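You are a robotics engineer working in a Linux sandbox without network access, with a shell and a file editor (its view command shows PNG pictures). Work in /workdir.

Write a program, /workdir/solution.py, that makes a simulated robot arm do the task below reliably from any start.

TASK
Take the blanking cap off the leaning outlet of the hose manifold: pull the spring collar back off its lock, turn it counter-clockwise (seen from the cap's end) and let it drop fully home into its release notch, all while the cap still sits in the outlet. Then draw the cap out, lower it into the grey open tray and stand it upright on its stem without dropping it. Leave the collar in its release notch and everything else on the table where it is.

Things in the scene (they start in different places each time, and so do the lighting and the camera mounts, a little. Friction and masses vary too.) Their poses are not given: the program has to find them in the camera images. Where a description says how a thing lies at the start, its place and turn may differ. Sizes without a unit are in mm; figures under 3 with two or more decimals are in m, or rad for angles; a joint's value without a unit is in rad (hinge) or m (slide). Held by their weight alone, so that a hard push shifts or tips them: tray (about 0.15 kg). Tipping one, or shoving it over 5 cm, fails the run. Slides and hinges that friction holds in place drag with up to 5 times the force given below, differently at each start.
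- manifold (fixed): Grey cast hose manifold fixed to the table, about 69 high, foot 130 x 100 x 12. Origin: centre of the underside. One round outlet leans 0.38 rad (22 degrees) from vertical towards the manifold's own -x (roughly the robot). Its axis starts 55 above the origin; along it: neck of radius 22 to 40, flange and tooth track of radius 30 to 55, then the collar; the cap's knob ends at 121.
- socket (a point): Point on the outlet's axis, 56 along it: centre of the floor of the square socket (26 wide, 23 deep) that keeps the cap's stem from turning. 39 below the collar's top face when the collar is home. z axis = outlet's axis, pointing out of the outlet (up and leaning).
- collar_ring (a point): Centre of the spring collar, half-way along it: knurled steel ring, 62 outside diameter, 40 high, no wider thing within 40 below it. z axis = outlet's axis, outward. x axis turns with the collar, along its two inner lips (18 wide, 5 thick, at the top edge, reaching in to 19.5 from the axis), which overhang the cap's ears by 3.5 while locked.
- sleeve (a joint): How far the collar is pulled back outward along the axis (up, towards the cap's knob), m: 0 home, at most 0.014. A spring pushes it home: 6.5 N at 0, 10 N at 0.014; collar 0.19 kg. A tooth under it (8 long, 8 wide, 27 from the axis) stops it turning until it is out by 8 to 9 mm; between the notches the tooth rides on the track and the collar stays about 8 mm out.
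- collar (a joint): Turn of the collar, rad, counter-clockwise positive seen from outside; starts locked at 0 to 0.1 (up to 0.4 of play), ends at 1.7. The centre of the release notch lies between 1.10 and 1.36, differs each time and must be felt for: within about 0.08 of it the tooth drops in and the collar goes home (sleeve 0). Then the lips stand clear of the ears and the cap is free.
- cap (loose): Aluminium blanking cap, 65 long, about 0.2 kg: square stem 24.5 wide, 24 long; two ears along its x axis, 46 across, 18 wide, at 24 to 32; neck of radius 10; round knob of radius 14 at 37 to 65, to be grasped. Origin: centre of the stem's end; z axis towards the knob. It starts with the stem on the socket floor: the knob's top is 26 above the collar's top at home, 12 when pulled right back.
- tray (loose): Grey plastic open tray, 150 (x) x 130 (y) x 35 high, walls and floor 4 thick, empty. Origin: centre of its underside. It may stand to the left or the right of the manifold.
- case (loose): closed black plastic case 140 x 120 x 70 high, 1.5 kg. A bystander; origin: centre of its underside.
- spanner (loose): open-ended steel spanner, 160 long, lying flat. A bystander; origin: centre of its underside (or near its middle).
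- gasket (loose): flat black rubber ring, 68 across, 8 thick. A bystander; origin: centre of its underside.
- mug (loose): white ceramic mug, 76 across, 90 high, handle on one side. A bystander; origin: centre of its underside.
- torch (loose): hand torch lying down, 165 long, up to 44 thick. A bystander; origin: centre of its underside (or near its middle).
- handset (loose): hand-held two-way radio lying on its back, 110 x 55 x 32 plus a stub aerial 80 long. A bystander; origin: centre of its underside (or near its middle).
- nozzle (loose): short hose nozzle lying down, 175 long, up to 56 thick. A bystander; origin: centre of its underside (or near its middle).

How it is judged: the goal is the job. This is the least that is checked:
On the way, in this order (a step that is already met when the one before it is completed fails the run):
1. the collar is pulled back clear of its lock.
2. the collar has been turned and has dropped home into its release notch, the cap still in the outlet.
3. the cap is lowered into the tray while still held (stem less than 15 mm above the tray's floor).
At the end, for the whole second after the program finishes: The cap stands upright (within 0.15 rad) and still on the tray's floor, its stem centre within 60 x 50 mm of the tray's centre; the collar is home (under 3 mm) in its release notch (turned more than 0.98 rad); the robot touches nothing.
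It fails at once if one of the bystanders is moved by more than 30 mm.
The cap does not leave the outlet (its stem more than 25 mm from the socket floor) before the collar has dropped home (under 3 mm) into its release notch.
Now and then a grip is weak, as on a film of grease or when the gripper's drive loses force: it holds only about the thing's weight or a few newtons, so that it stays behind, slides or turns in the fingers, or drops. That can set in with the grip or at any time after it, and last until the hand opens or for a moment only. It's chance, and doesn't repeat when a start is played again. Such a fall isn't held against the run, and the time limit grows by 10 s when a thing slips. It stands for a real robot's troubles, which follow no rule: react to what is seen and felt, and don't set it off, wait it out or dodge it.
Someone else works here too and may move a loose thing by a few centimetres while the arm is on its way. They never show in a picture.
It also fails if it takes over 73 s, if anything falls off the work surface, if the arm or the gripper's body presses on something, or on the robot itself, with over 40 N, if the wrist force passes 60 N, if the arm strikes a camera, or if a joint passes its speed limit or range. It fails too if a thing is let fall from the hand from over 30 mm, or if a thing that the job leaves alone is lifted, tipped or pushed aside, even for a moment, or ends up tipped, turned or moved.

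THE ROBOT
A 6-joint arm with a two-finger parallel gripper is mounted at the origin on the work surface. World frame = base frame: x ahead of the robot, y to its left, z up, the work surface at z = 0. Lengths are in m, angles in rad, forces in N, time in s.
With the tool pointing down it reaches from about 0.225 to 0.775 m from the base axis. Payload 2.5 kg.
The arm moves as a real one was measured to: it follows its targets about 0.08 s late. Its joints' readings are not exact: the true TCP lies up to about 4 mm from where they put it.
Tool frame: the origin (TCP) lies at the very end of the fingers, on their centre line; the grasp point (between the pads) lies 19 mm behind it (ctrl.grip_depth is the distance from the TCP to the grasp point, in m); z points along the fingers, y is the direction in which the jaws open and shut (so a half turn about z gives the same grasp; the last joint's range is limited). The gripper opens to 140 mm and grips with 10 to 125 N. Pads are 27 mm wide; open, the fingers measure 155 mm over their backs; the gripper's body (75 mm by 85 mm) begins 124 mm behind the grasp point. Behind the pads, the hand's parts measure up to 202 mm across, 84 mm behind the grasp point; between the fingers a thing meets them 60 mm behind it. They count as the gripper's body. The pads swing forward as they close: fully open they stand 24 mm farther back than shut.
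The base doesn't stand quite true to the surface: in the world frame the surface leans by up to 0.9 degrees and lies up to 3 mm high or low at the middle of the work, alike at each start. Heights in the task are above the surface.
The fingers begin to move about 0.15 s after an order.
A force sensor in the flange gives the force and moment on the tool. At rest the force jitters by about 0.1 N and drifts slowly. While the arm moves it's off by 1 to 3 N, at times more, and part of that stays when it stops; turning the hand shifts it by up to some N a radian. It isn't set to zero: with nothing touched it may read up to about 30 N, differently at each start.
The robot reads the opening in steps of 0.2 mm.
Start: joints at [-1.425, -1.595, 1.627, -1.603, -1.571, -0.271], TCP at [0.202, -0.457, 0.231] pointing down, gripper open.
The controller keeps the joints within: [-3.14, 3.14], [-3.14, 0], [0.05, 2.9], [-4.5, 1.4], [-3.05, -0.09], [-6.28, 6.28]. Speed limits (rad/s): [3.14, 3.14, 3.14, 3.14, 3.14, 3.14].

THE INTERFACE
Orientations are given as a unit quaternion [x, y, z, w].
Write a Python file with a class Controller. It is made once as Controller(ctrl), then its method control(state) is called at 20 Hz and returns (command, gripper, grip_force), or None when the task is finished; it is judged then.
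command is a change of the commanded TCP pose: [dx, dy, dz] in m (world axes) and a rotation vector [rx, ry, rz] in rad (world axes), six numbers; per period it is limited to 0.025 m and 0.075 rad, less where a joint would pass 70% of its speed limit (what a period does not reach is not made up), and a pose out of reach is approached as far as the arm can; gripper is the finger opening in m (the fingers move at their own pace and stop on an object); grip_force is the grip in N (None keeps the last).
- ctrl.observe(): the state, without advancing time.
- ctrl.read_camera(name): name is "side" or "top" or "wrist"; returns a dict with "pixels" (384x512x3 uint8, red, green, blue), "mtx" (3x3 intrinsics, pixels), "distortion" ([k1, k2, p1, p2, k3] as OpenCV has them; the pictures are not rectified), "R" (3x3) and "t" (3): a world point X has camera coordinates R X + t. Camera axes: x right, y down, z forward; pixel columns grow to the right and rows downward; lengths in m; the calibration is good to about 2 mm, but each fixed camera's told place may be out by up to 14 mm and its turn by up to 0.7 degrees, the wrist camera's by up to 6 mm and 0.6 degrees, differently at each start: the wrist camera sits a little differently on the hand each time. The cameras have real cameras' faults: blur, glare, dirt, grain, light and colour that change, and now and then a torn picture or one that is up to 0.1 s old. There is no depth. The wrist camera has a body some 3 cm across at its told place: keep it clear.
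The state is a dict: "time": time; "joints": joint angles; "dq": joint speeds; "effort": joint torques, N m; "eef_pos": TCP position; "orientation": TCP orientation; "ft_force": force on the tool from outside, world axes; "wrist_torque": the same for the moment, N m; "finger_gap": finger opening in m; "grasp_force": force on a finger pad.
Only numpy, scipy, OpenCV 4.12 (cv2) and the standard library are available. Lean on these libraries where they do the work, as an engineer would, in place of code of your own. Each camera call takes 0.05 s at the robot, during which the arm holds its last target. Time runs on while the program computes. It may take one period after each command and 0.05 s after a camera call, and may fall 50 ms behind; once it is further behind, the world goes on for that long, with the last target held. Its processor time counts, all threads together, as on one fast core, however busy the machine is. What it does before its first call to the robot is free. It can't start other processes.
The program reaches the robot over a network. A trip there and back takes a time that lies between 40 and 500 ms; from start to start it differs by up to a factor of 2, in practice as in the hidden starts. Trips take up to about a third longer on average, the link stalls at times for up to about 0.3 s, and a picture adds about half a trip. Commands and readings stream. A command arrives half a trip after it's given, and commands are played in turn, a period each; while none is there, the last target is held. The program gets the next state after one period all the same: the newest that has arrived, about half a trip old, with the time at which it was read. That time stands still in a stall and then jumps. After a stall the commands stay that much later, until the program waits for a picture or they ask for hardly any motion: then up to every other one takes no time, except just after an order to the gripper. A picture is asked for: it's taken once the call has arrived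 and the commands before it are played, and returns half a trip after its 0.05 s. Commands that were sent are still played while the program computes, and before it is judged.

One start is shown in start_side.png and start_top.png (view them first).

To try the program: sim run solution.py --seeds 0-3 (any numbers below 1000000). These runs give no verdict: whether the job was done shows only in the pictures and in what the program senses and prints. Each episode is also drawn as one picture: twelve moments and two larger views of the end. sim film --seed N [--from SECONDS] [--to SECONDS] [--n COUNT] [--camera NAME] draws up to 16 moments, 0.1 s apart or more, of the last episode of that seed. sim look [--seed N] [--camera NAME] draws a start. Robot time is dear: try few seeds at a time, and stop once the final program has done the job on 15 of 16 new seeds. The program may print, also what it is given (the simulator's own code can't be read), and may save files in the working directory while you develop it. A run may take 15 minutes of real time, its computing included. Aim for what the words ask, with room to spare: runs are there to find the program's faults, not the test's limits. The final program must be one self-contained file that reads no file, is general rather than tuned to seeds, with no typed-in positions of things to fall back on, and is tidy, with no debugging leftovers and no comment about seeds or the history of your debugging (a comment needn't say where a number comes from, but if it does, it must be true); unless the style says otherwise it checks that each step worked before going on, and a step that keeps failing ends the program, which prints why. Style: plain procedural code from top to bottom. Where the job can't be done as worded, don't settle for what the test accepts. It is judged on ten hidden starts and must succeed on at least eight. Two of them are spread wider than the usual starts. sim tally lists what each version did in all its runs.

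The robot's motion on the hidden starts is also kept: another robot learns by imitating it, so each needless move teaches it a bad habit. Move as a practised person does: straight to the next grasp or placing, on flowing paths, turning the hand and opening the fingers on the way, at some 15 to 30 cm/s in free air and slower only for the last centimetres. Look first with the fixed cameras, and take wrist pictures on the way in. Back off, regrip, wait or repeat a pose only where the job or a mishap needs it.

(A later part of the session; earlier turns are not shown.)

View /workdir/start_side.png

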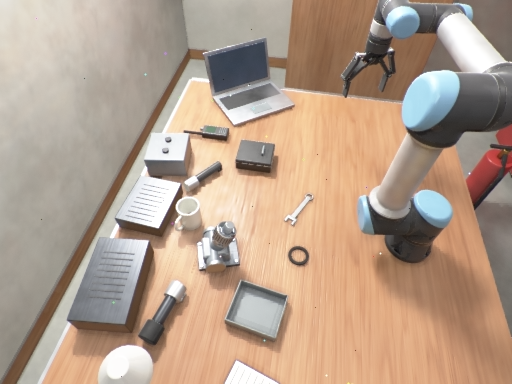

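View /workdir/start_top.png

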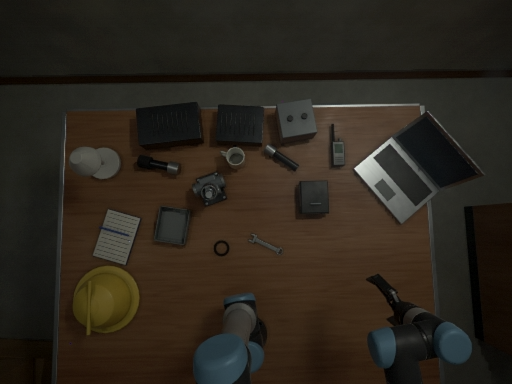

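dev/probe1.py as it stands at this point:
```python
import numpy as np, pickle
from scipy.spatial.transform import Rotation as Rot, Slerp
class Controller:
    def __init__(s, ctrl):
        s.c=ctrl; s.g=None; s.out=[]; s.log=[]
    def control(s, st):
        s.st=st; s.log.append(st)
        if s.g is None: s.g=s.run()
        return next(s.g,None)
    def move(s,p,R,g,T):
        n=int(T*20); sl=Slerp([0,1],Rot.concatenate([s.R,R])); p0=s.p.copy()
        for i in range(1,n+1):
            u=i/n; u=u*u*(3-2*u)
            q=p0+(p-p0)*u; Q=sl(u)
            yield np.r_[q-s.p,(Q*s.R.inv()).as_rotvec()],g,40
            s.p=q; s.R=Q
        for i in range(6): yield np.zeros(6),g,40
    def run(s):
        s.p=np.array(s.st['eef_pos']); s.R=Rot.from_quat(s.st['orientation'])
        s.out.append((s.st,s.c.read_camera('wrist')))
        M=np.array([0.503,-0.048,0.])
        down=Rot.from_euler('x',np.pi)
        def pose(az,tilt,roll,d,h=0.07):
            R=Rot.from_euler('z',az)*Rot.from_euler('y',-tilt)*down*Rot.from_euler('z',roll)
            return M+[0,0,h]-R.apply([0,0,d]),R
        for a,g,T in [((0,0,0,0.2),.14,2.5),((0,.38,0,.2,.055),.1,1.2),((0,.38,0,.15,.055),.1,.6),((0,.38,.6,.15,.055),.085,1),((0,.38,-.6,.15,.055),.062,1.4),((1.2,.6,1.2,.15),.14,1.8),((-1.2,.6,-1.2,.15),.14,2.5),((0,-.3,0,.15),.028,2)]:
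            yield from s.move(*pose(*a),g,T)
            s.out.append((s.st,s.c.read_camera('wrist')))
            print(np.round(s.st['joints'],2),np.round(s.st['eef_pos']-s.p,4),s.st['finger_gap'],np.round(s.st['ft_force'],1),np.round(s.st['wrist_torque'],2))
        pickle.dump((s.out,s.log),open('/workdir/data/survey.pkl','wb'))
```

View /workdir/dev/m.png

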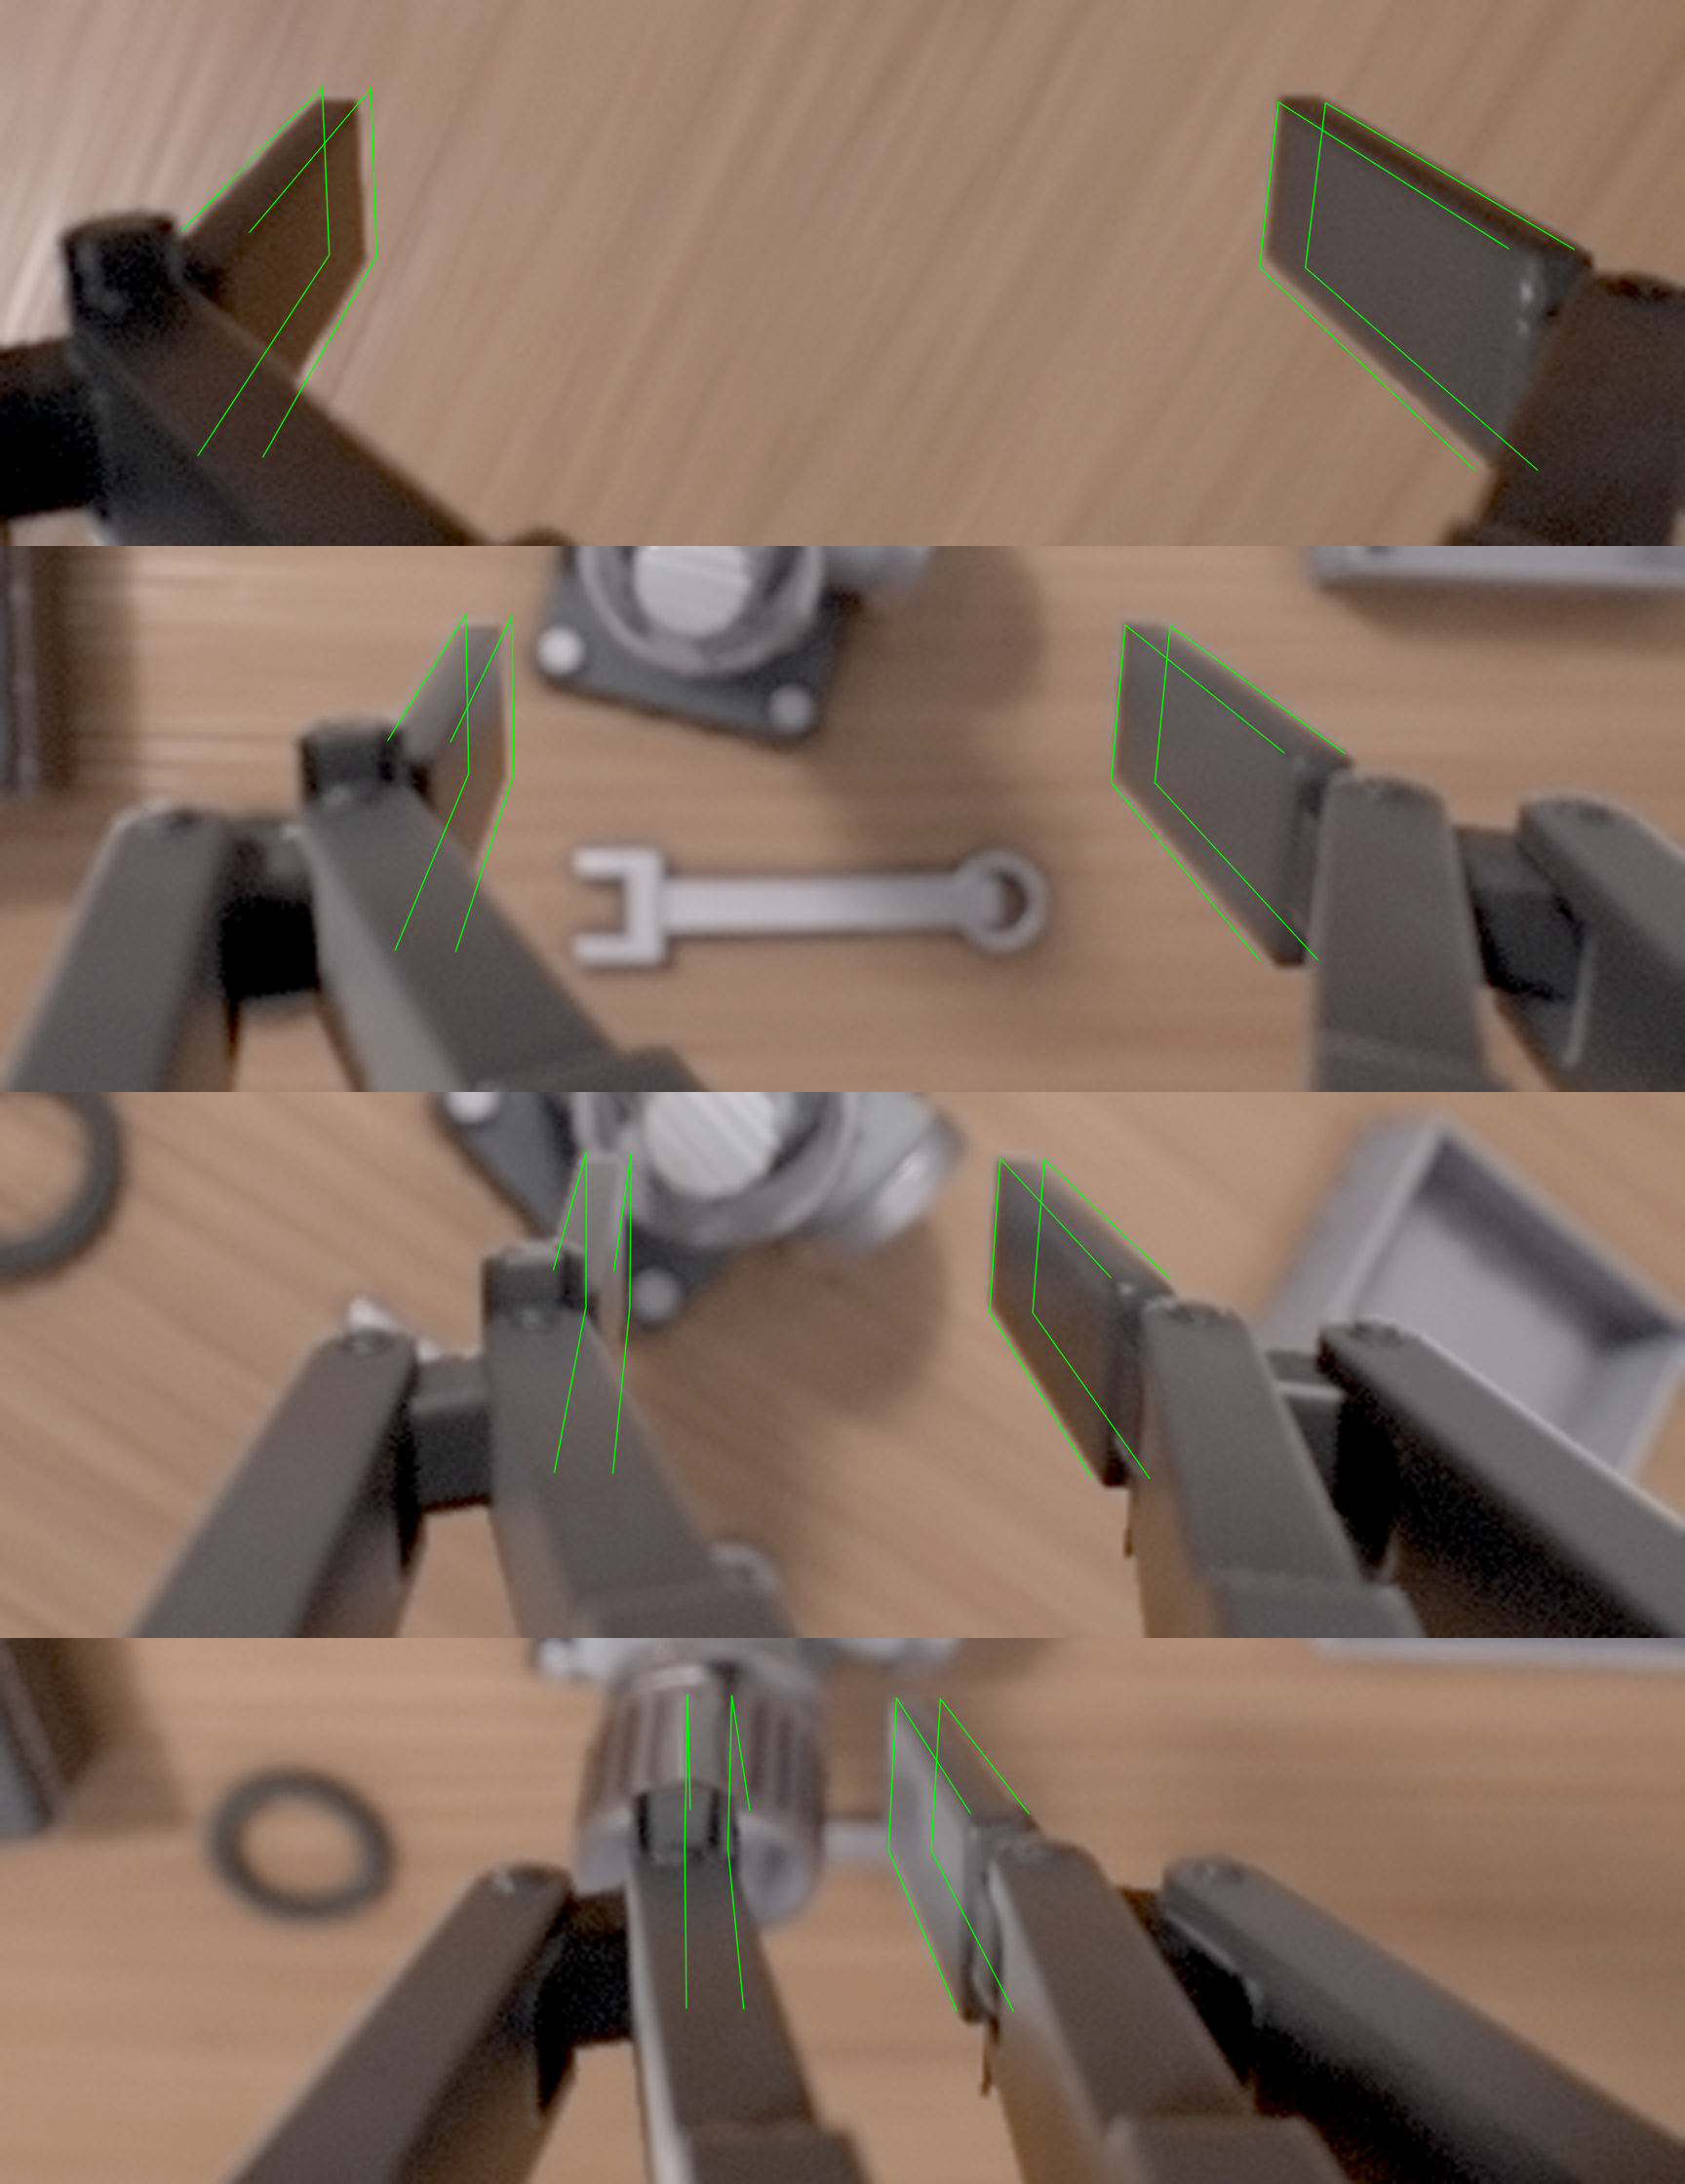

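```bash
cd /workdir; cat > dev/vis.py <<'E'
import cv2
import numpy as np
from scipy.optimize import minimize
from scipy.spatial.transform import Rotation as Rot, Slerp

cv2.setNumThreads(1)

# ---------------------------------------------------------------- shapes

X, Y, Z = np.eye(3)
LEAN = 0.38
OUTLET_AXIS = np.array([-np.sin(LEAN), 0.0, np.cos(LEAN)])
OUTLET_START = 0.055 * Z


def unit(v):
    return v / np.linalg.norm(v, axis=-1, keepdims=True)


def line(a, b):
    """Points and tangents, about 4 mm apart, along a straight edge."""
    a, b = np.array(a, float), np.array(b, float)
    n = max(2, round(np.linalg.norm(b - a) / 0.004))
    u = (np.arange(n)[:, None] + 0.5) / n
    return np.hstack([a + u * (b - a), np.tile(unit(b - a), (n, 1))])


def rectangle(x0, x1, half_y, z):
    c = [(x0, -half_y, z), (x1, -half_y, z), (x1, half_y, z), (x0, half_y, z)]
    return np.vstack([line(c[i - 1], c[i]) for i in range(4)])


def circle(centre, axis, radius):
    u = unit(np.cross(axis, [0.6, 0.7, 0.1]))
    v = np.cross(axis, u)
    a = np.linspace(0, 2 * np.pi, max(12, round(radius * 1800)), endpoint=False)[:, None]
    return np.hstack([centre + radius * (np.cos(a) * u + np.sin(a) * v), np.cos(a) * v - np.sin(a) * u])


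def on_outlet(along):
    return OUTLET_START + along * OUTLET_AXIS


PIPE = np.array([0.012, 0.0, 0.040])
MANIFOLD = {
    "edges": np.vstack(
        [rectangle(-0.065, 0.065, 0.050, 0.010), line((0.046, -0.032, 0.055), (0.046, 0.032, 0.055)),
         circle(on_outlet(0.095), OUTLET_AXIS, 0.031), circle(on_outlet(0.095), OUTLET_AXIS, 0.027),
         circle(on_outlet(0.055), OUTLET_AXIS, 0.031), circle(on_outlet(0.1205), OUTLET_AXIS, 0.014)]
        + [circle(PIPE + y * Y, Y, 0.029) for y in (-0.067, -0.057, 0.057, 0.067)]
        + [circle(np.array([x, y, 0.017]), Z, 0.006) for x in (-0.055, 0.055) for y in (-0.040, 0.040)]),
    "boxes": [((-0.065, -0.050, 0), (0.065, 0.050, 0.010)), ((-0.032, -0.034, 0), (0.046, 0.034, 0.055))],
    "rods": [(PIPE - 0.057 * Y, Y, 0.114, 0.025), (PIPE - 0.067 * Y, Y, 0.010, 0.029),
             (PIPE + 0.057 * Y, Y, 0.010, 0.029), (on_outlet(0), OUTLET_AXIS, 0.055, 0.022),
             (on_outlet(0.055), OUTLET_AXIS, 0.040, 0.031), (on_outlet(0.095), OUTLET_AXIS, 0.0255, 0.014)],
}
TRAY = {
    "edges": np.vstack([rectangle(-0.075, 0.075, 0.065, 0.035), rectangle(-0.071, 0.071, 0.061, 0.035),
                        rectangle(-0.075, 0.075, 0.065, 0.0), rectangle(-0.071, 0.071, 0.061, 0.004)]),
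    "boxes": [((-0.075, -0.065, 0), (0.075, 0.065, 0.004)),
              ((-0.075, -0.065, 0), (-0.071, 0.065, 0.035)), ((0.071, -0.065, 0), (0.075, 0.065, 0.035)),
              ((-0.075, -0.065, 0), (0.075, -0.061, 0.035)), ((-0.075, 0.061, 0), (0.075, 0.065, 0.035))],
    "rods": [],
}


def hidden(points, eye, shape):
    """Which points the shape's solids hide from the eye."""
    skin = 0.0005
    rays = eye - points + 1e-9
    out = np.zeros(len(points), bool)
    for lo, hi in shape["boxes"]:
        a, b = (np.array(lo) + skin - points) / rays, (np.array(hi) - skin - points) / rays
        out |= np.maximum(np.minimum(a, b).max(1), 0) < np.maximum(a, b).min(1)
    for start, axis, length, radius in shape["rods"]:
        p0, d0 = (points - start) @ axis, rays @ axis
        p, d = points - start - p0[:, None] * axis, rays - d0[:, None] * axis
        dd, pd = (d * d).sum(1), (p * d).sum(1)
        root = np.sqrt(np.maximum(pd ** 2 - dd * ((p * p).sum(1) - (radius - skin) ** 2), 0))
        a, b = (skin - p0) / d0, (length - skin - p0) / d0
        enter = np.maximum(np.maximum(np.minimum(a, b), (-pd - root) / dd), 0)
        out |= enter < np.minimum(np.maximum(a, b), (-pd + root) / dd)
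    return out


def visible_edges(shape, eye):
    """The shape's edges and the outlines of its rods, as far as the eye (in the shape's frame) sees them."""
    edges = [shape["edges"]]
    for start, axis, length, radius in shape["rods"]:
        side = radius * unit(np.cross(axis, eye - start))
        edges += [line(start + s * side, start + s * side + length * axis) for s in (-1, 1)]
    edges = np.vstack(edges)
    facing = np.linalg.norm(np.cross(edges[:, 3:], unit(eye - edges[:, :3])), axis=1) > 0.4
    return edges[facing & ~hidden(edges[:, :3], eye, shape)]


# ---------------------------------------------------------------- pictures

def make_view(picture):
    """Rectify a picture and work out the strength and direction of its edges."""
    K = np.array(picture["mtx"], float)
    image = cv2.undistort(np.ascontiguousarray(picture["pixels"]), K, np.array(picture["distortion"], float))
    light = cv2.GaussianBlur(np.log(image.astype(np.float32) + 25), (0, 0), 0.7)
    gx = cv2.Scharr(light, -1, 1, 0, scale=1 / 32)
    gy = cv2.Scharr(light, -1, 0, 1, scale=1 / 32)
    ones = np.ones((1, 3), np.float32)
    xx, yy, xy = (cv2.transform(v, ones) for v in (gx * gx, gy * gy, gx * gy))
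    size = np.sqrt(xx + yy) + 1e-6
    knee = 0.05 + 2 * np.median(size[::4, ::4])
    sharp = cv2.merge([xx - yy, 2 * xy]) / (size * (size + knee))[..., None]
    return {"K": K, "R": np.array(picture["R"], float), "t": np.array(picture["t"], float), "light": light,
            "sharp": sharp, "soft": cv2.GaussianBlur(sharp, (0, 0), 1.2)}


def eye_of(view):
    return -view["R"].T @ view["t"]


def project(view, points):
    q = points @ (view["K"] @ view["R"]).T + view["K"] @ view["t"]
    return q[..., :2] / q[..., 2:]


def sample(image, pixels):
    return cv2.remap(image, np.asarray(pixels, np.float32), None, cv2.INTER_LINEAR)


def turn_z(angle):
    return Rot.from_rotvec(angle * Z)


def edge_match(view, field, edges, turn, places):
    """How well the turned edges lie on the picture's edges (about 0 to 1), for each of the places."""
    M = turn.as_matrix().T
    points, tangents = edges[:, :3] @ M, edges[:, 3:] @ M
    middle = points + places.mean(0)
    along = unit(project(view, middle + 0.001 * tangents) - project(view, middle))
    wanted = np.stack([along[:, 1] ** 2 - along[:, 0] ** 2, -2 * along[:, 0] * along[:, 1]], 1)
    P = (view["K"] @ view["R"]).T
    a, b = np.float32(points @ P), np.float32(places @ P + view["K"] @ view["t"])
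    u, v, w = (b[:, None, i] + a[:, i] for i in range(3))
    seen = cv2.remap(view[field], u / w, v / w, cv2.INTER_LINEAR)
    return seen.reshape(len(places), -1) @ np.float32(wanted.ravel()) / len(edges)


def edges_from(view, shape, place, yaw):
    return visible_edges(shape, turn_z(-yaw).apply(eye_of(view) - place))


def grid(xs, ys):
    x, y = np.meshgrid(xs, ys, indexing="ij")
    return np.stack([x, y, 0 * x], -1).reshape(-1, 3)
E
cat > dev/t1.py <<'E'
import sys,pickle,time; sys.path.insert(0,'dev')
from vis import *
np.set_printoptions(precision=3,suppress=True)
def draw(view,img,shape,place,yaw,col,sc):
    e=edges_from(view,shape,place,yaw)
    for q in project(view,turn_z(yaw).apply(e[:,:3])+place): cv2.circle(img,tuple(np.int32((q+.5)*sc)),1,col,-1)
xs,ys=np.arange(.3,.8,.006),np.arange(-.48,.48,.006)
G=grid(xs,ys)
for s in range(16):
    d=pickle.load(open(f'data/fix_{s}.pkl','rb'))
    t0=time.time();vs=[make_view(d[n]) for n in('top','side')];t1=time.time()
    for nm,shape,yaws in(('man',MANIFOLD,np.arange(-.9,.91,.15)),('tray',TRAY,np.arange(-.6,.61,.1))):
        S=[]
        for v in vs:
            S.append(np.array([edge_match(v,'soft',edges_from(v,shape,G.mean(0),y)[::3],turn_z(y),G).reshape(len(xs),-1) for y in yaws]))
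        T=sum(np.array([cv2.dilate(m,np.ones((5,5))) for m in a]) for a in S)
        out=f'{s} {nm}'
        for A in S+[T]:
            A=A.copy()
            for r in range(2):
                k,i,j=np.unravel_index(A.argmax(),A.shape); out+=f' [{xs[i]:.3f} {ys[j]:.3f} {yaws[k]:.2f} {A.max():.2f}]' if r==0 else f' {A.max():.2f}@{xs[i]:.2f},{ys[j]:.2f}|'
                A[:,max(0,i-10):i+10,max(0,j-10):j+10]=0
        print(out)
print(t1-t0,time.time()-t1)
E
OMP_NUM_THREADS=1 python3 dev/t1.py
```

```text
0 man [0.408 0.114 0.60 0.21] 0.20@0.43,0.34| [0.396 0.174 -0.75 0.24] 0.21@0.59,0.10| [0.594 0.090 0.30 0.40] 0.31@0.41,0.17|
0 tray [0.432 0.348 -0.10 0.47] 0.44@0.55,-0.29| [0.414 0.354 -0.10 0.48] 0.40@0.53,-0.29| [0.420 0.342 -0.10 0.94] 0.85@0.53,-0.30|
1 man [0.408 0.330 0.00 0.24] 0.24@0.34,0.11| [0.348 0.156 -0.75 0.23] 0.22@0.47,0.13| [0.462 0.132 0.60 0.43] 0.37@0.74,0.10|
1 tray [0.396 0.342 -0.10 0.53] 0.41@0.55,-0.31| [0.402 0.324 -0.10 0.50] 0.37@0.55,-0.34| [0.390 0.330 -0.10 1.04] 0.76@0.54,-0.32|
2 man [0.486 -0.120 -0.90 0.21] 0.21@0.76,0.03| [0.492 -0.102 -0.90 0.31] 0.27@0.46,0.17| [0.480 -0.114 -0.90 0.52] 0.33@0.74,0.02|
2 tray [0.576 -0.294 -0.00 0.38] 0.34@0.56,0.26| [0.558 0.258 0.10 0.40] 0.39@0.58,-0.26| [0.570 -0.282 -0.00 0.76] 0.74@0.55,0.25|
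3 man [0.768 -0.462 -0.90 0.23] 0.22@0.41,0.09| [0.402 0.174 -0.75 0.25] 0.21@0.50,-0.04| [0.492 -0.054 -0.30 0.42] 0.32@0.40,0.08|
3 tray [0.558 -0.336 -0.00 0.45] 0.37@0.47,0.25| [0.468 0.246 0.10 0.39] 0.39@0.56,-0.32| [0.546 -0.330 -0.00 0.84] 0.76@0.46,0.23|
4 man [0.690 0.090 -0.30 0.28] 0.24@0.49,0.25| [0.690 0.096 -0.30 0.21] 0.20@0.43,0.17| [0.678 0.084 -0.30 0.49] 0.30@0.50,0.26|
4 tray [0.534 -0.276 -0.00 0.49] 0.44@0.47,0.26| [0.480 0.270 -0.00 0.40] 0.36@0.55,-0.28| [0.534 -0.288 -0.00 0.85] 0.84@0.47,0.26|
5 man [0.744 0.030 -0.45 0.22] 0.20@0.32,-0.04| [0.462 0.144 -0.30 0.26] 0.20@0.32,0.04| [0.450 0.132 -0.30 0.47] 0.34@0.74,0.07|
5 tray [0.486 0.342 -0.00 0.45] 0.40@0.53,-0.28| [0.528 -0.276 -0.10 0.40] 0.37@0.48,0.35| [0.474 0.336 -0.00 0.82] 0.80@0.52,-0.29|
6 man [0.396 0.132 0.60 0.20] 0.20@0.49,0.04| [0.498 0.054 0.00 0.25] 0.24@0.40,0.20| [0.486 0.042 0.00 0.45] 0.30@0.41,0.19|
6 tray [0.354 0.294 -0.20 0.42] 0.32@0.58,-0.30| [0.366 0.318 -0.20 0.51] 0.35@0.58,-0.29| [0.354 0.306 -0.20 0.93] 0.68@0.57,-0.31|
7 man [0.396 0.276 0.00 0.24] 0.22@0.43,0.10| [0.582 0.156 -0.45 0.26] 0.22@0.43,0.17| [0.570 0.144 -0.45 0.48] 0.31@0.71,0.05|
7 tray [0.396 0.288 -0.10 0.54] 0.44@0.50,-0.31| [0.402 0.300 -0.10 0.54] 0.36@0.50,-0.31| [0.390 0.288 -0.10 1.07] 0.80@0.49,-0.32|
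8 man [0.534 0.000 0.15 0.27] 0.23@0.43,0.10| [0.414 0.144 -0.90 0.23] 0.23@0.53,-0.01| [0.522 -0.012 0.15 0.50] 0.32@0.71,0.02|
8 tray [0.462 -0.264 -0.40 0.44] 0.39@0.51,0.28| [0.498 0.270 -0.10 0.47] 0.36@0.46,-0.28| [0.498 0.264 -0.10 0.86] 0.79@0.45,-0.28|
9 man [0.606 0.150 -0.15 0.19] 0.18@0.47,0.10| [0.594 0.168 -0.15 0.24] 0.23@0.46,0.17| [0.594 0.156 -0.15 0.43] 0.27@0.46,0.17|
9 tray [0.456 0.348 -0.10 0.37] 0.32@0.53,-0.34| [0.438 0.360 -0.10 0.46] 0.38@0.53,-0.31| [0.444 0.348 -0.10 0.83] 0.69@0.52,-0.32|
10 man [0.618 -0.126 -0.60 0.23] 0.22@0.78,-0.48| [0.402 0.210 -0.90 0.24] 0.24@0.62,-0.10| [0.606 -0.114 -0.60 0.47] 0.29@0.39,0.20|
10 tray [0.570 0.276 -0.00 0.42] 0.41@0.60,-0.30| [0.564 0.282 -0.00 0.33] 0.29@0.60,-0.28| [0.558 0.270 -0.00 0.75] 0.69@0.59,-0.29|
11 man [0.630 -0.012 -0.30 0.22] 0.18@0.73,0.10| [0.444 0.192 -0.75 0.22] 0.20@0.66,-0.02| [0.648 -0.024 -0.30 0.40] 0.33@0.74,0.11|
11 tray [0.372 -0.408 0.10 0.34] 0.30@0.49,0.29| [0.402 -0.414 0.10 0.48] 0.27@0.52,0.28| [0.384 -0.420 0.10 0.79] 0.56@0.50,0.28|
12 man [0.564 -0.018 0.30 0.25] 0.24@0.43,-0.24| [0.756 0.132 -0.15 0.24] 0.22@0.44,0.20| [0.558 -0.030 0.30 0.44] 0.39@0.74,0.10|
12 tray [0.438 -0.252 -0.00 0.51] 0.41@0.46,0.29| [0.450 -0.258 -0.00 0.45] 0.31@0.46,0.27| [0.438 -0.264 -0.00 0.96] 0.73@0.45,0.28|
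13 man [0.780 0.018 -0.45 0.19] 0.18@0.43,0.16| [0.402 0.198 -0.75 0.27] 0.24@0.54,0.04| [0.546 0.036 -0.15 0.38] 0.31@0.40,0.19|
13 tray [0.486 -0.348 -0.20 0.29] 0.27@0.55,0.29| [0.528 0.258 -0.20 0.44] 0.39@0.47,-0.35| [0.540 0.276 -0.20 0.70] 0.68@0.47,-0.36|
14 man [0.438 -0.354 0.00 0.21] 0.20@0.58,0.06| [0.444 0.162 -0.75 0.26] 0.21@0.59,0.05| [0.582 0.048 0.60 0.41] 0.33@0.76,0.06|
14 tray [0.450 -0.360 0.10 0.48] 0.38@0.51,0.31| [0.462 -0.372 0.10 0.50] 0.31@0.52,0.28| [0.450 -0.372 0.10 0.98] 0.70@0.51,0.29|
15 man [0.582 -0.270 0.00 0.25] 0.23@0.44,0.11| [0.474 0.000 -0.75 0.29] 0.24@0.43,0.17| [0.468 -0.012 -0.75 0.49] 0.32@0.73,0.13|
15 tray [0.582 -0.270 -0.00 0.54] 0.40@0.52,0.28| [0.576 -0.264 -0.00 0.38] 0.34@0.52,0.26| [0.570 -0.276 -0.00 0.91] 0.74@0.51,0.26|
0.015186786651611328 1.3781888484954834
```

```bash
cd /workdir; python3 - <<'E'
s=open('dev/vis.py').read()
s=s.replace('''(on_outlet(0.095), OUTLET_AXIS, 0.0255, 0.014)],
}''','''(on_outlet(0.095), OUTLET_AXIS, 0.0255, 0.014)],
    # Patches that tell it from other things: the pale body is lighter than the dark foot.
    "pale": np.vstack([line((0.03, -0.03, 0.055), (0.03, 0.03, 0.055)), line((0.012, -0.06, 0.062), (0.012, 0.06, 0.062))]),
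    "dark": np.vstack([line((x, -0.028, 0.012), (x, 0.028, 0.012)) for x in (-0.058, 0.058)]),
    "contrast": 0.25,
    "yaws": np.arange(-1.2, 1.21, 0.15),
}''')
s=s.replace('''    "rods": [],
''','''    "rods": [],
    # Its floor is hardly darker than the table around it, unlike the black case.
    "pale": rectangle(-0.035, 0.035, 0.025, 0.015),
    "dark": rectangle(-0.11, 0.11, 0.11, 0.0)[::4],
    "contrast": -0.15,
    "yaws": np.arange(-0.75, 0.76, 0.125),
''')
s=s.replace('''    return {"K": K, "R": np.array(picture["R"], float), "t": np.array(picture["t"], float), "light": light,
''','''    smooth = cv2.GaussianBlur(light, (0, 0), 1.2)
    return {"K": K, "R": np.array(picture["R"], float), "t": np.array(picture["t"], float),
            "tone": cv2.transform(smooth, ones / 3), "warmth": smooth[..., 0] - smooth[..., 2],
''')
i=s.index('def sample');j=s.index('def turn_z')
s=s[:i]+'''def sample(view, field, points, places):
    """The picture's field at the points, shifted to each of the places: one row per place."""
    P = (view["K"] @ view["R"]).T
    a, b = np.float32(points @ P), np.float32(places @ P + view["K"] @ view["t"])
    u, v, w = (b[:, None, i] + a[:, i] for i in range(3))
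    return cv2.remap(view[field], u / w, v / w, cv2.INTER_LINEAR)


'''+s[j:]
i=s.index('    P = (view["K"] @ view["R"]).T\n    a, b = np.float32(points @ P), np.float32(places @ P + view["K"] @ view["t"])\n    u, v, w = (b[:, None, i] + a[:, i] for i in range(3))\n    seen');j=s.index('def edges_from')
s=s[:i]+'''    return sample(view, field, points, places).reshape(len(places), -1) @ np.float32(wanted.ravel()) / len(edges)


'''+s[j:]
s+='''

def fit_pose(view, shape, place, yaw, free_height):
    """Refine a shape's place and yaw in one view. Returns them with the quality of the match."""
    scale = np.linalg.norm(eye_of(view) - place) / view["K"][0, 0]
    steps = np.array([scale, scale, 2 * scale, 20 * scale])
    pose = np.r_[place, yaw]
    free = [0, 1, 2, 3] if free_height else [0, 1, 3]
    for field in ("soft", "sharp"):
        edges = edges_from(view, shape, pose[:3], pose[3])

        def moved(x):
            out = pose.copy()
            out[free] += x * steps[free]
            return out

        def cost(x):
            p = moved(x)
            return -edge_match(view, field, edges, turn_z(p[3]), p[None, :3])[0] + 0.01 * (p[2] / 0.01) ** 2

        start = np.vstack([np.zeros(len(free)), np.eye(len(free))])
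        best = minimize(cost, start[0], method="Nelder-Mead",
                        options={"initial_simplex": start, "xatol": 0.1, "fatol": 1e-3, "maxfev": 120})
        pose = moved(best.x)
    return pose[:3], pose[3], -best.fun


def search_table(views, shape):
    """Find a shape anywhere within reach in the fixed cameras' views: place, yaw and quality."""
    xs, ys = np.arange(0.25, 0.80, 0.007), np.arange(-0.55, 0.55, 0.007)
    places = grid(xs, ys)
    patch = grid(np.linspace(-0.04, 0.04, 4), np.linspace(-0.035, 0.035, 4)) + 0.03 * Z
    scores = []
    for view in views:
        warmth = sample(view, "warmth", patch, places).mean(1)
        wood, neutral = np.percentile(warmth, [65, 2])
        greyness = np.clip((wood - warmth) / (wood - neutral + 1e-6), 0, 0.7)
        keep = np.flatnonzero(greyness > 0.4)
        score = np.zeros((len(shape["yaws"]), len(places)), np.float32)
        for k, yaw in enumerate(shape["yaws"]):
            turn = turn_z(yaw)
            edges = edges_from(view, shape, places.mean(0), yaw)[::3]
            pale, dark = (sample(view, "tone", turn.apply(shape[part][::3, :3]), places[keep]).mean(1)
                          for part in ("pale", "dark"))
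            score[k, keep] = (edge_match(view, "soft", edges, turn, places[keep]) + 0.3 * (greyness[keep] - 0.7)
                              + 0.5 * np.clip(pale - dark - shape["contrast"], -0.4, 0))
        scores.append(score.reshape(-1, len(xs), len(ys)))
    # The cameras' told places are a little out, so their best matches need only lie near each other.
    total = sum(np.array([cv2.dilate(layer, np.ones((5, 5))) for layer in score]) for score in scores)
    k, i, j = np.unravel_index(total.argmax(), total.shape)
    search_table.dbg=(total,i,j,xs,ys)
    near = (np.abs(xs - xs[i]) < 0.018)[:, None] & (np.abs(ys - ys[j]) < 0.018)
    fits = [fit_pose(view, shape, places[np.argmax(np.where(near, score[k], -1))], shape["yaws"][k], False)
            for view, score in zip(views, scores)]
    search_table.fits=fits
    weights = [max(fit[2], 0.01) ** 2 for fit in fits]
    place, yaw = (np.average([fit[n] for fit in fits], 0, weights) for n in (0, 1))
    return place, yaw, total.max() / len(views)
'''
open('dev/vis.py','w').write(s)
E
cat > dev/t1.py <<'E'
import sys,pickle,time,glob; sys.path.insert(0,'dev')
from vis import *
np.set_printoptions(precision=3,suppress=True)
for s in range(16):
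    d=pickle.load(open(f'data/fix_{s}.pkl','rb'))
    vs=[make_view(d[n]) for n in('top','side')]
    for nm,shape in(('man ',MANIFOLD),('tray',TRAY)):
        t0=time.time();p,y,q=search_table(vs,shape);t=time.time()-t0
        T,i,j,xs,ys=search_table.dbg;T=T.copy();T[:,max(0,i-10):i+10,max(0,j-10):j+10]=0;k,i,j=np.unravel_index(T.argmax(),T.shape)
        f=search_table.fits
        print(s,nm,p[:2],'%.2f q=%.2f 2nd %.2f@%.2f,%.2f t=%.2f'%(y,q,T.max()/2,xs[i],ys[j],t),(f[0][0]-f[1][0])[:2],'%.2f %.2f %.2f'%(f[0][1]-f[1][1],f[0][2],f[1][2]))
E
OMP_NUM_THREADS=1 python3 dev/t1.py
```

```text
0 man  [0.598 0.097] 0.34 q=0.18 2nd 0.14@0.40,0.34 t=0.30 [ 0.017 -0.009] -0.03 0.28 0.35
0 tray [0.42 0.35] -0.13 q=0.48 2nd 0.35@0.54,-0.30 t=0.18 [ 0.016 -0.004] 0.01 0.56 0.54
1 man  [0.467 0.139] 0.68 q=0.18 2nd 0.12@0.42,0.33 t=0.30 [-0.007  0.019] -0.01 0.32 0.36
1 tray [0.399 0.334] -0.06 q=0.50 2nd 0.30@0.54,-0.32 t=0.22 [-0.008  0.019] 0.00 0.65 0.60
2 man  [ 0.489 -0.108] -0.90 q=0.24 2nd 0.15@0.75,0.05 t=0.28 [-0.005 -0.015] -0.00 0.32 0.42
2 tray [ 0.58 -0.28] -0.03 q=0.38 2nd 0.27@0.54,0.26 t=0.16 [-0.005 -0.033] -0.01 0.48 0.47
3 man  [ 0.504 -0.042] -0.23 q=0.21 2nd 0.10@0.73,0.01 t=0.25 [-0.001 -0.007] -0.01 0.33 0.33
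3 tray [ 0.561 -0.327] -0.03 q=0.42 2nd 0.31@0.45,0.23 t=0.17 [ 0.001 -0.011] 0.01 0.57 0.47
4 man  [0.691 0.095] -0.30 q=0.23 2nd 0.09@0.45,0.26 t=0.24 [-0.005 -0.007] -0.02 0.40 0.36
4 tray [0.477 0.264] -0.03 q=0.42 2nd 0.28@0.53,-0.29 t=0.16 [-0.001 -0.004] -0.00 0.53 0.50
5 man  [0.462 0.142] -0.26 q=0.18 2nd 0.12@0.74,0.04 t=0.30 [ 0.    -0.001] -0.04 0.34 0.38
5 tray [0.482 0.345] -0.03 q=0.40 2nd 0.30@0.52,-0.28 t=0.20 [-0.001 -0.004] -0.01 0.50 0.39
6 man  [0.495 0.049] -0.02 q=0.19 2nd 0.11@0.35,0.29 t=0.25 [-0.007 -0.013] 0.02 0.33 0.36
6 tray [0.36  0.307] -0.20 q=0.44 2nd 0.26@0.57,-0.31 t=0.17 [-0.012 -0.019] 0.02 0.53 0.60
7 man  [0.58  0.155] -0.40 q=0.23 2nd 0.14@0.36,0.29 t=0.26 [-0.005 -0.012] 0.01 0.36 0.43
7 tray [0.397 0.293] -0.09 q=0.51 2nd 0.30@0.49,-0.33 t=0.18 [-0.006 -0.013] -0.00 0.66 0.63
8 man  [ 0.529 -0.008] 0.09 q=0.24 2nd 0.11@0.48,0.26 t=0.26 [0.009 0.011] 0.00 0.41 0.39
8 tray [0.505 0.273] -0.13 q=0.44 2nd 0.24@0.45,-0.28 t=0.18 [0.011 0.012] -0.02 0.47 0.56
9 man  [0.599 0.163] -0.12 q=0.21 2nd 0.09@0.42,0.34 t=0.29 [ 0.016 -0.017] -0.02 0.31 0.36
9 tray [0.443 0.357] -0.11 q=0.41 2nd 0.26@0.52,-0.33 t=0.20 [ 0.015 -0.014] -0.02 0.45 0.51
10 man  [ 0.618 -0.113] -0.63 q=0.21 2nd 0.10@0.48,0.51 t=0.25 [-0.002 -0.021] -0.02 0.30 0.34
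10 tray [ 0.601 -0.291] 0.03 q=0.35 2nd 0.28@0.56,0.27 t=0.17 [-0.002 -0.025] -0.02 0.47 0.36
11 man  [ 0.648 -0.013] -0.22 q=0.19 2nd 0.08@0.46,0.51 t=0.39 [-0.031  0.003] -0.02 0.32 0.32
11 tray [ 0.391 -0.412] 0.05 q=0.38 2nd 0.26@0.50,0.28 t=0.24 [-0.031  0.003] 0.01 0.42 0.63
12 man  [ 0.569 -0.019] 0.31 q=0.17 2nd 0.14@0.73,0.10 t=0.23 [-0.005  0.005] -0.03 0.36 0.35
12 tray [ 0.443 -0.256] 0.01 q=0.47 2nd 0.32@0.45,0.28 t=0.15 [-0.008  0.009] -0.02 0.60 0.57
13 man  [0.547 0.043] -0.16 q=0.15 2nd 0.11@0.78,0.03 t=0.31 [0.021 0.012] -0.01 0.27 0.36
13 tray [ 0.474 -0.347] -0.17 q=0.34 2nd 0.28@0.54,0.28 t=0.22 [0.019 0.001] -0.01 0.37 0.46
14 man  [0.59  0.054] 0.61 q=0.20 2nd 0.13@0.75,0.07 t=0.35 [-0.012  0.013] 0.00 0.30 0.32
14 tray [ 0.456 -0.365] 0.06 q=0.48 2nd 0.32@0.52,0.29 t=0.23 [-0.014  0.01 ] 0.00 0.59 0.65
15 man  [ 0.475 -0.004] -0.77 q=0.23 2nd 0.11@0.47,0.51 t=0.32 [ 0.005 -0.01 ] -0.09 0.26 0.40
15 tray [ 0.582 -0.271] 0.03 q=0.46 2nd 0.34@0.51,0.26 t=0.27 [ 0.01  -0.007] -0.01 0.61 0.49
```

```bash
cd /workdir; for s in $(seq 0 39); do f=$(sim look --seed $s --camera wrist | awk '{print $2}'); mv $f data/w0_$s.png; done
cat >> dev/vis.py <<'E'


def refine_in_wrist(view, shape, place, yaw, reach, yaw_reach, free_height=True):
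    """Search around an expected pose in a wrist view, then refine the best match."""
    step = 2 * np.linalg.norm(eye_of(view) - place) / view["K"][0, 0]
    offsets = np.arange(-reach, reach + step / 2, step)
    places = place + grid(offsets, offsets)
    edges = edges_from(view, shape, place, yaw)[::2]
    yaws = yaw + 0.05 * np.arange(-round(yaw_reach / 0.05), round(yaw_reach / 0.05) + 1)
    scores = np.array([edge_match(view, "soft", edges, turn_z(y), places) for y in yaws])
    k, i = np.unravel_index(scores.argmax(), scores.shape)
    return fit_pose(view, shape, places[i], yaws[k], free_height)


def pad_outline(side):
    """Outline of a fully open pad as the wrist camera sees it, in the tool frame."""
    inner, outer, tip, half = side * 0.070, side * 0.0765, -0.024, 0.0135
    return np.vstack([line((half, outer, tip - 0.05), (half, outer, tip)), line((half, outer, tip), (half, inner, tip)),
                      line((half, outer, tip), (half, inner, tip)),
                      line((half, inner, tip), (-half, inner, tip)),
                      line((-half, inner, tip), (-half, inner, tip - 0.035))])

PADS={"edges":np.vstack([pad_outline(1),pad_outline(-1)]),"boxes":[],"rods":[]}
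E
cat > dev/t2.py <<'E'
import sys,pickle,time,glob; sys.path.insert(0,'dev')
from vis import *
import vis
np.set_printoptions(precision=2,suppress=True)
o,l=pickle.load(open('data/survey.pkl','rb'))
s,c=o[0];T=Rot.from_quat(s['orientation']).as_matrix()
vis.visible_edges=lambda sh,e:sh['edges']
out=[];ims=[]
for k in range(40):
    c=dict(c,pixels=cv2.imread(f'data/w0_{k}.png')[:,:,::-1])
    v=make_view(c); v['t']=v['t']+v['R']@s['eef_pos']; v['R']=v['R']@T
    t0=time.time();p,y,q=refine_in_wrist(v,PADS,np.zeros(3),0,.011,0);print(k,p*1000,'%.4f %.2f %.3f'%(y,q,time.time()-t0));out.append([*p*1000,y*1000])
    im=cv2.undistort(np.ascontiguousarray(c['pixels'][:,:,::-1]),v['K'],np.array(c['distortion']))
    for u in project(v,turn_z(y).apply(PADS['edges'][:,:3])+p): im[round(u[1]),round(u[0])]=(0,255,0)
    ims.append(im[180:320,100:500])
print(np.mean(out,0),np.std(out,0),np.min(out,0),np.max(out,0))
cv2.imwrite('dev/m.png',np.vstack([np.hstack(ims[k:k+4]) for k in range(0,40,4)]))
E
OMP_NUM_THREADS=1 python3 dev/t2.py
```

View /workdir/dev/m.png

```text
0 [-3.95  1.91 -2.74] -0.0090 0.73 0.013
1 [-3.03 -3.64 -2.18] -0.0073 0.77 0.016
2 [-4.89  1.76 -0.8 ] 0.0045 0.71 0.013
3 [-0.42  0.56 -3.88] -0.0030 0.77 0.014
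4 [0.96 0.59 3.44] -0.0076 0.77 0.014
5 [3.8  2.25 1.12] 0.0051 0.73 0.012
6 [-1.04  2.18 -5.58] -0.0047 0.75 0.019
7 [-0.99 -0.85 -2.8 ] -0.0076 0.76 0.017
8 [-2.23 -1.28 -2.57] 0.0061 0.69 0.014
9 [-0.29  3.11 -2.66] -0.0019 0.75 0.014
10 [-3.77 -3.55  2.25] -0.0069 0.78 0.014
11 [-5.1   2.84  0.36] 0.0029 0.77 0.014
12 [ 0.7  -0.21 -4.55] 0.0003 0.69 0.018
13 [-0.78  3.95 -4.44] 0.0045 0.71 0.014
14 [-3.13  1.74 -2.46] -0.0034 0.72 0.015
15 [-0.41 -5.   -4.96] -0.0006 0.73 0.022
16 [-4.23 -0.33 -4.29] 0.0010 0.73 0.019
17 [ 2.66 -0.01 -5.56] 0.0067 0.77 0.016
18 [-4.2   1.39 -5.25] 0.0042 0.75 0.018
19 [-1.99 -2.56 -0.87] 0.0054 0.73 0.013
20 [-0.75  0.56 -3.54] -0.0052 0.78 0.015
21 [ 1.41  1.21 -3.44] -0.0007 0.78 0.015
22 [-2.11  1.56  0.46] -0.0054 0.77 0.013
23 [-2.46  1.49 -6.88] 0.0035 0.75 0.015
24 [ 4.39 -4.07  0.31] -0.0051 0.75 0.012
25 [-3.02 -3.48 -1.48] -0.0074 0.73 0.015
26 [-5.55 -0.98 -2.46] 0.0030 0.74 0.014
27 [0.16 4.85 0.4 ] -0.0006 0.71 0.013
28 [ 2.58 -1.54  0.57] 0.0035 0.62 0.007
29 [-3.62  1.03 -3.99] -0.0101 0.69 0.020
30 [-3.71  0.2   2.02] -0.0038 0.70 0.015
31 [ 2.36  5.56 -2.39] 0.0087 0.73 0.015
32 [-0.34 -0.42 -4.25] 0.0052 0.72 0.015
33 [ 4.69  0.59 -0.34] 0.0040 0.65 0.016
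34 [-4.23 -1.28 -2.  ] 0.0007 0.68 0.012
35 [-3.93  1.46  3.24] -0.0086 0.79 0.014
36 [0.72 2.85 1.52] -0.0023 0.71 0.011
37 [-1.59 -0.62  2.59] 0.0014 0.76 0.016
38 [-3.67  1.77 -3.02] 0.0041 0.71 0.013
39 [ 1.49  3.13 -1.01] -0.0036 0.73 0.016
[-1.24  0.47 -1.8  -0.75] [2.71 2.38 2.63 5.11] [ -5.55  -5.    -6.88 -10.09] [4.69 5.56 3.44 8.67]
```

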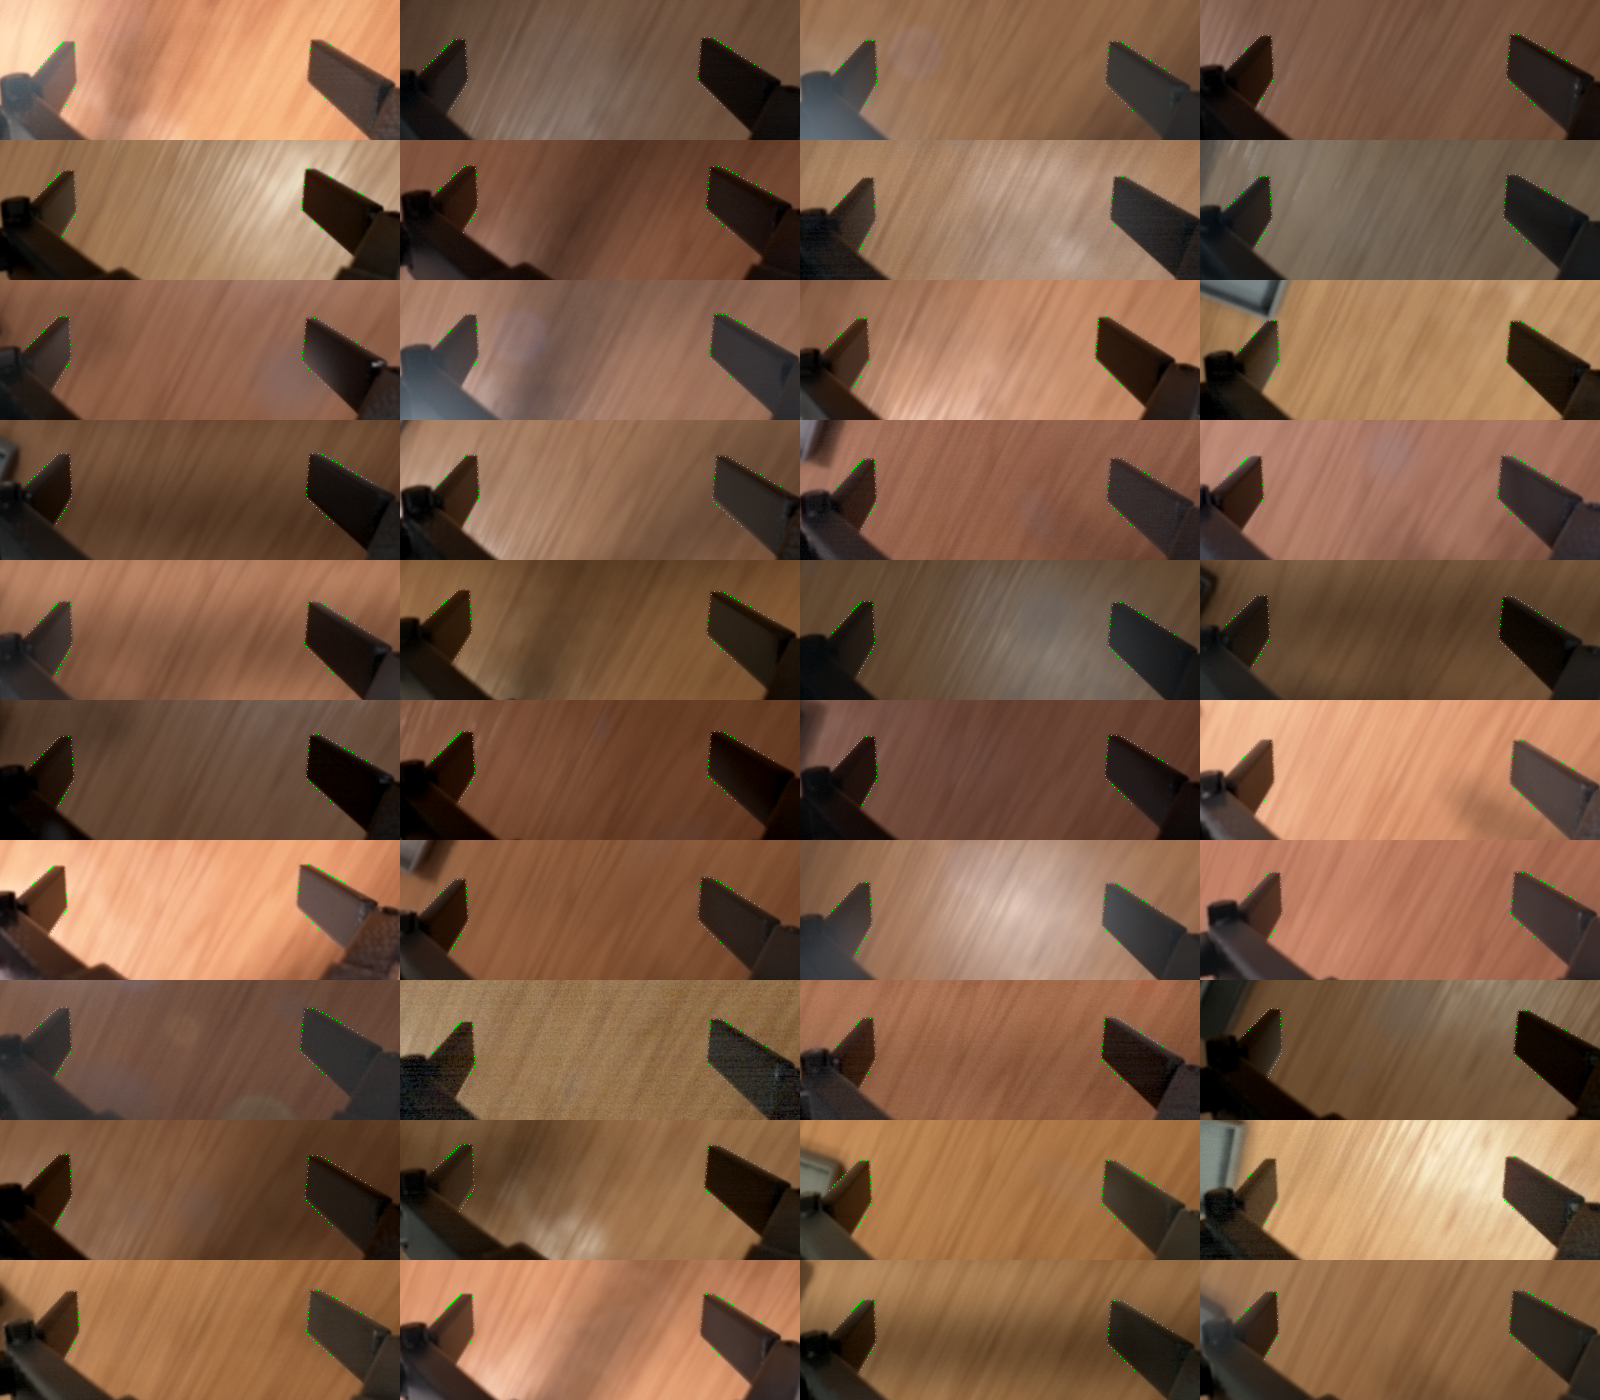

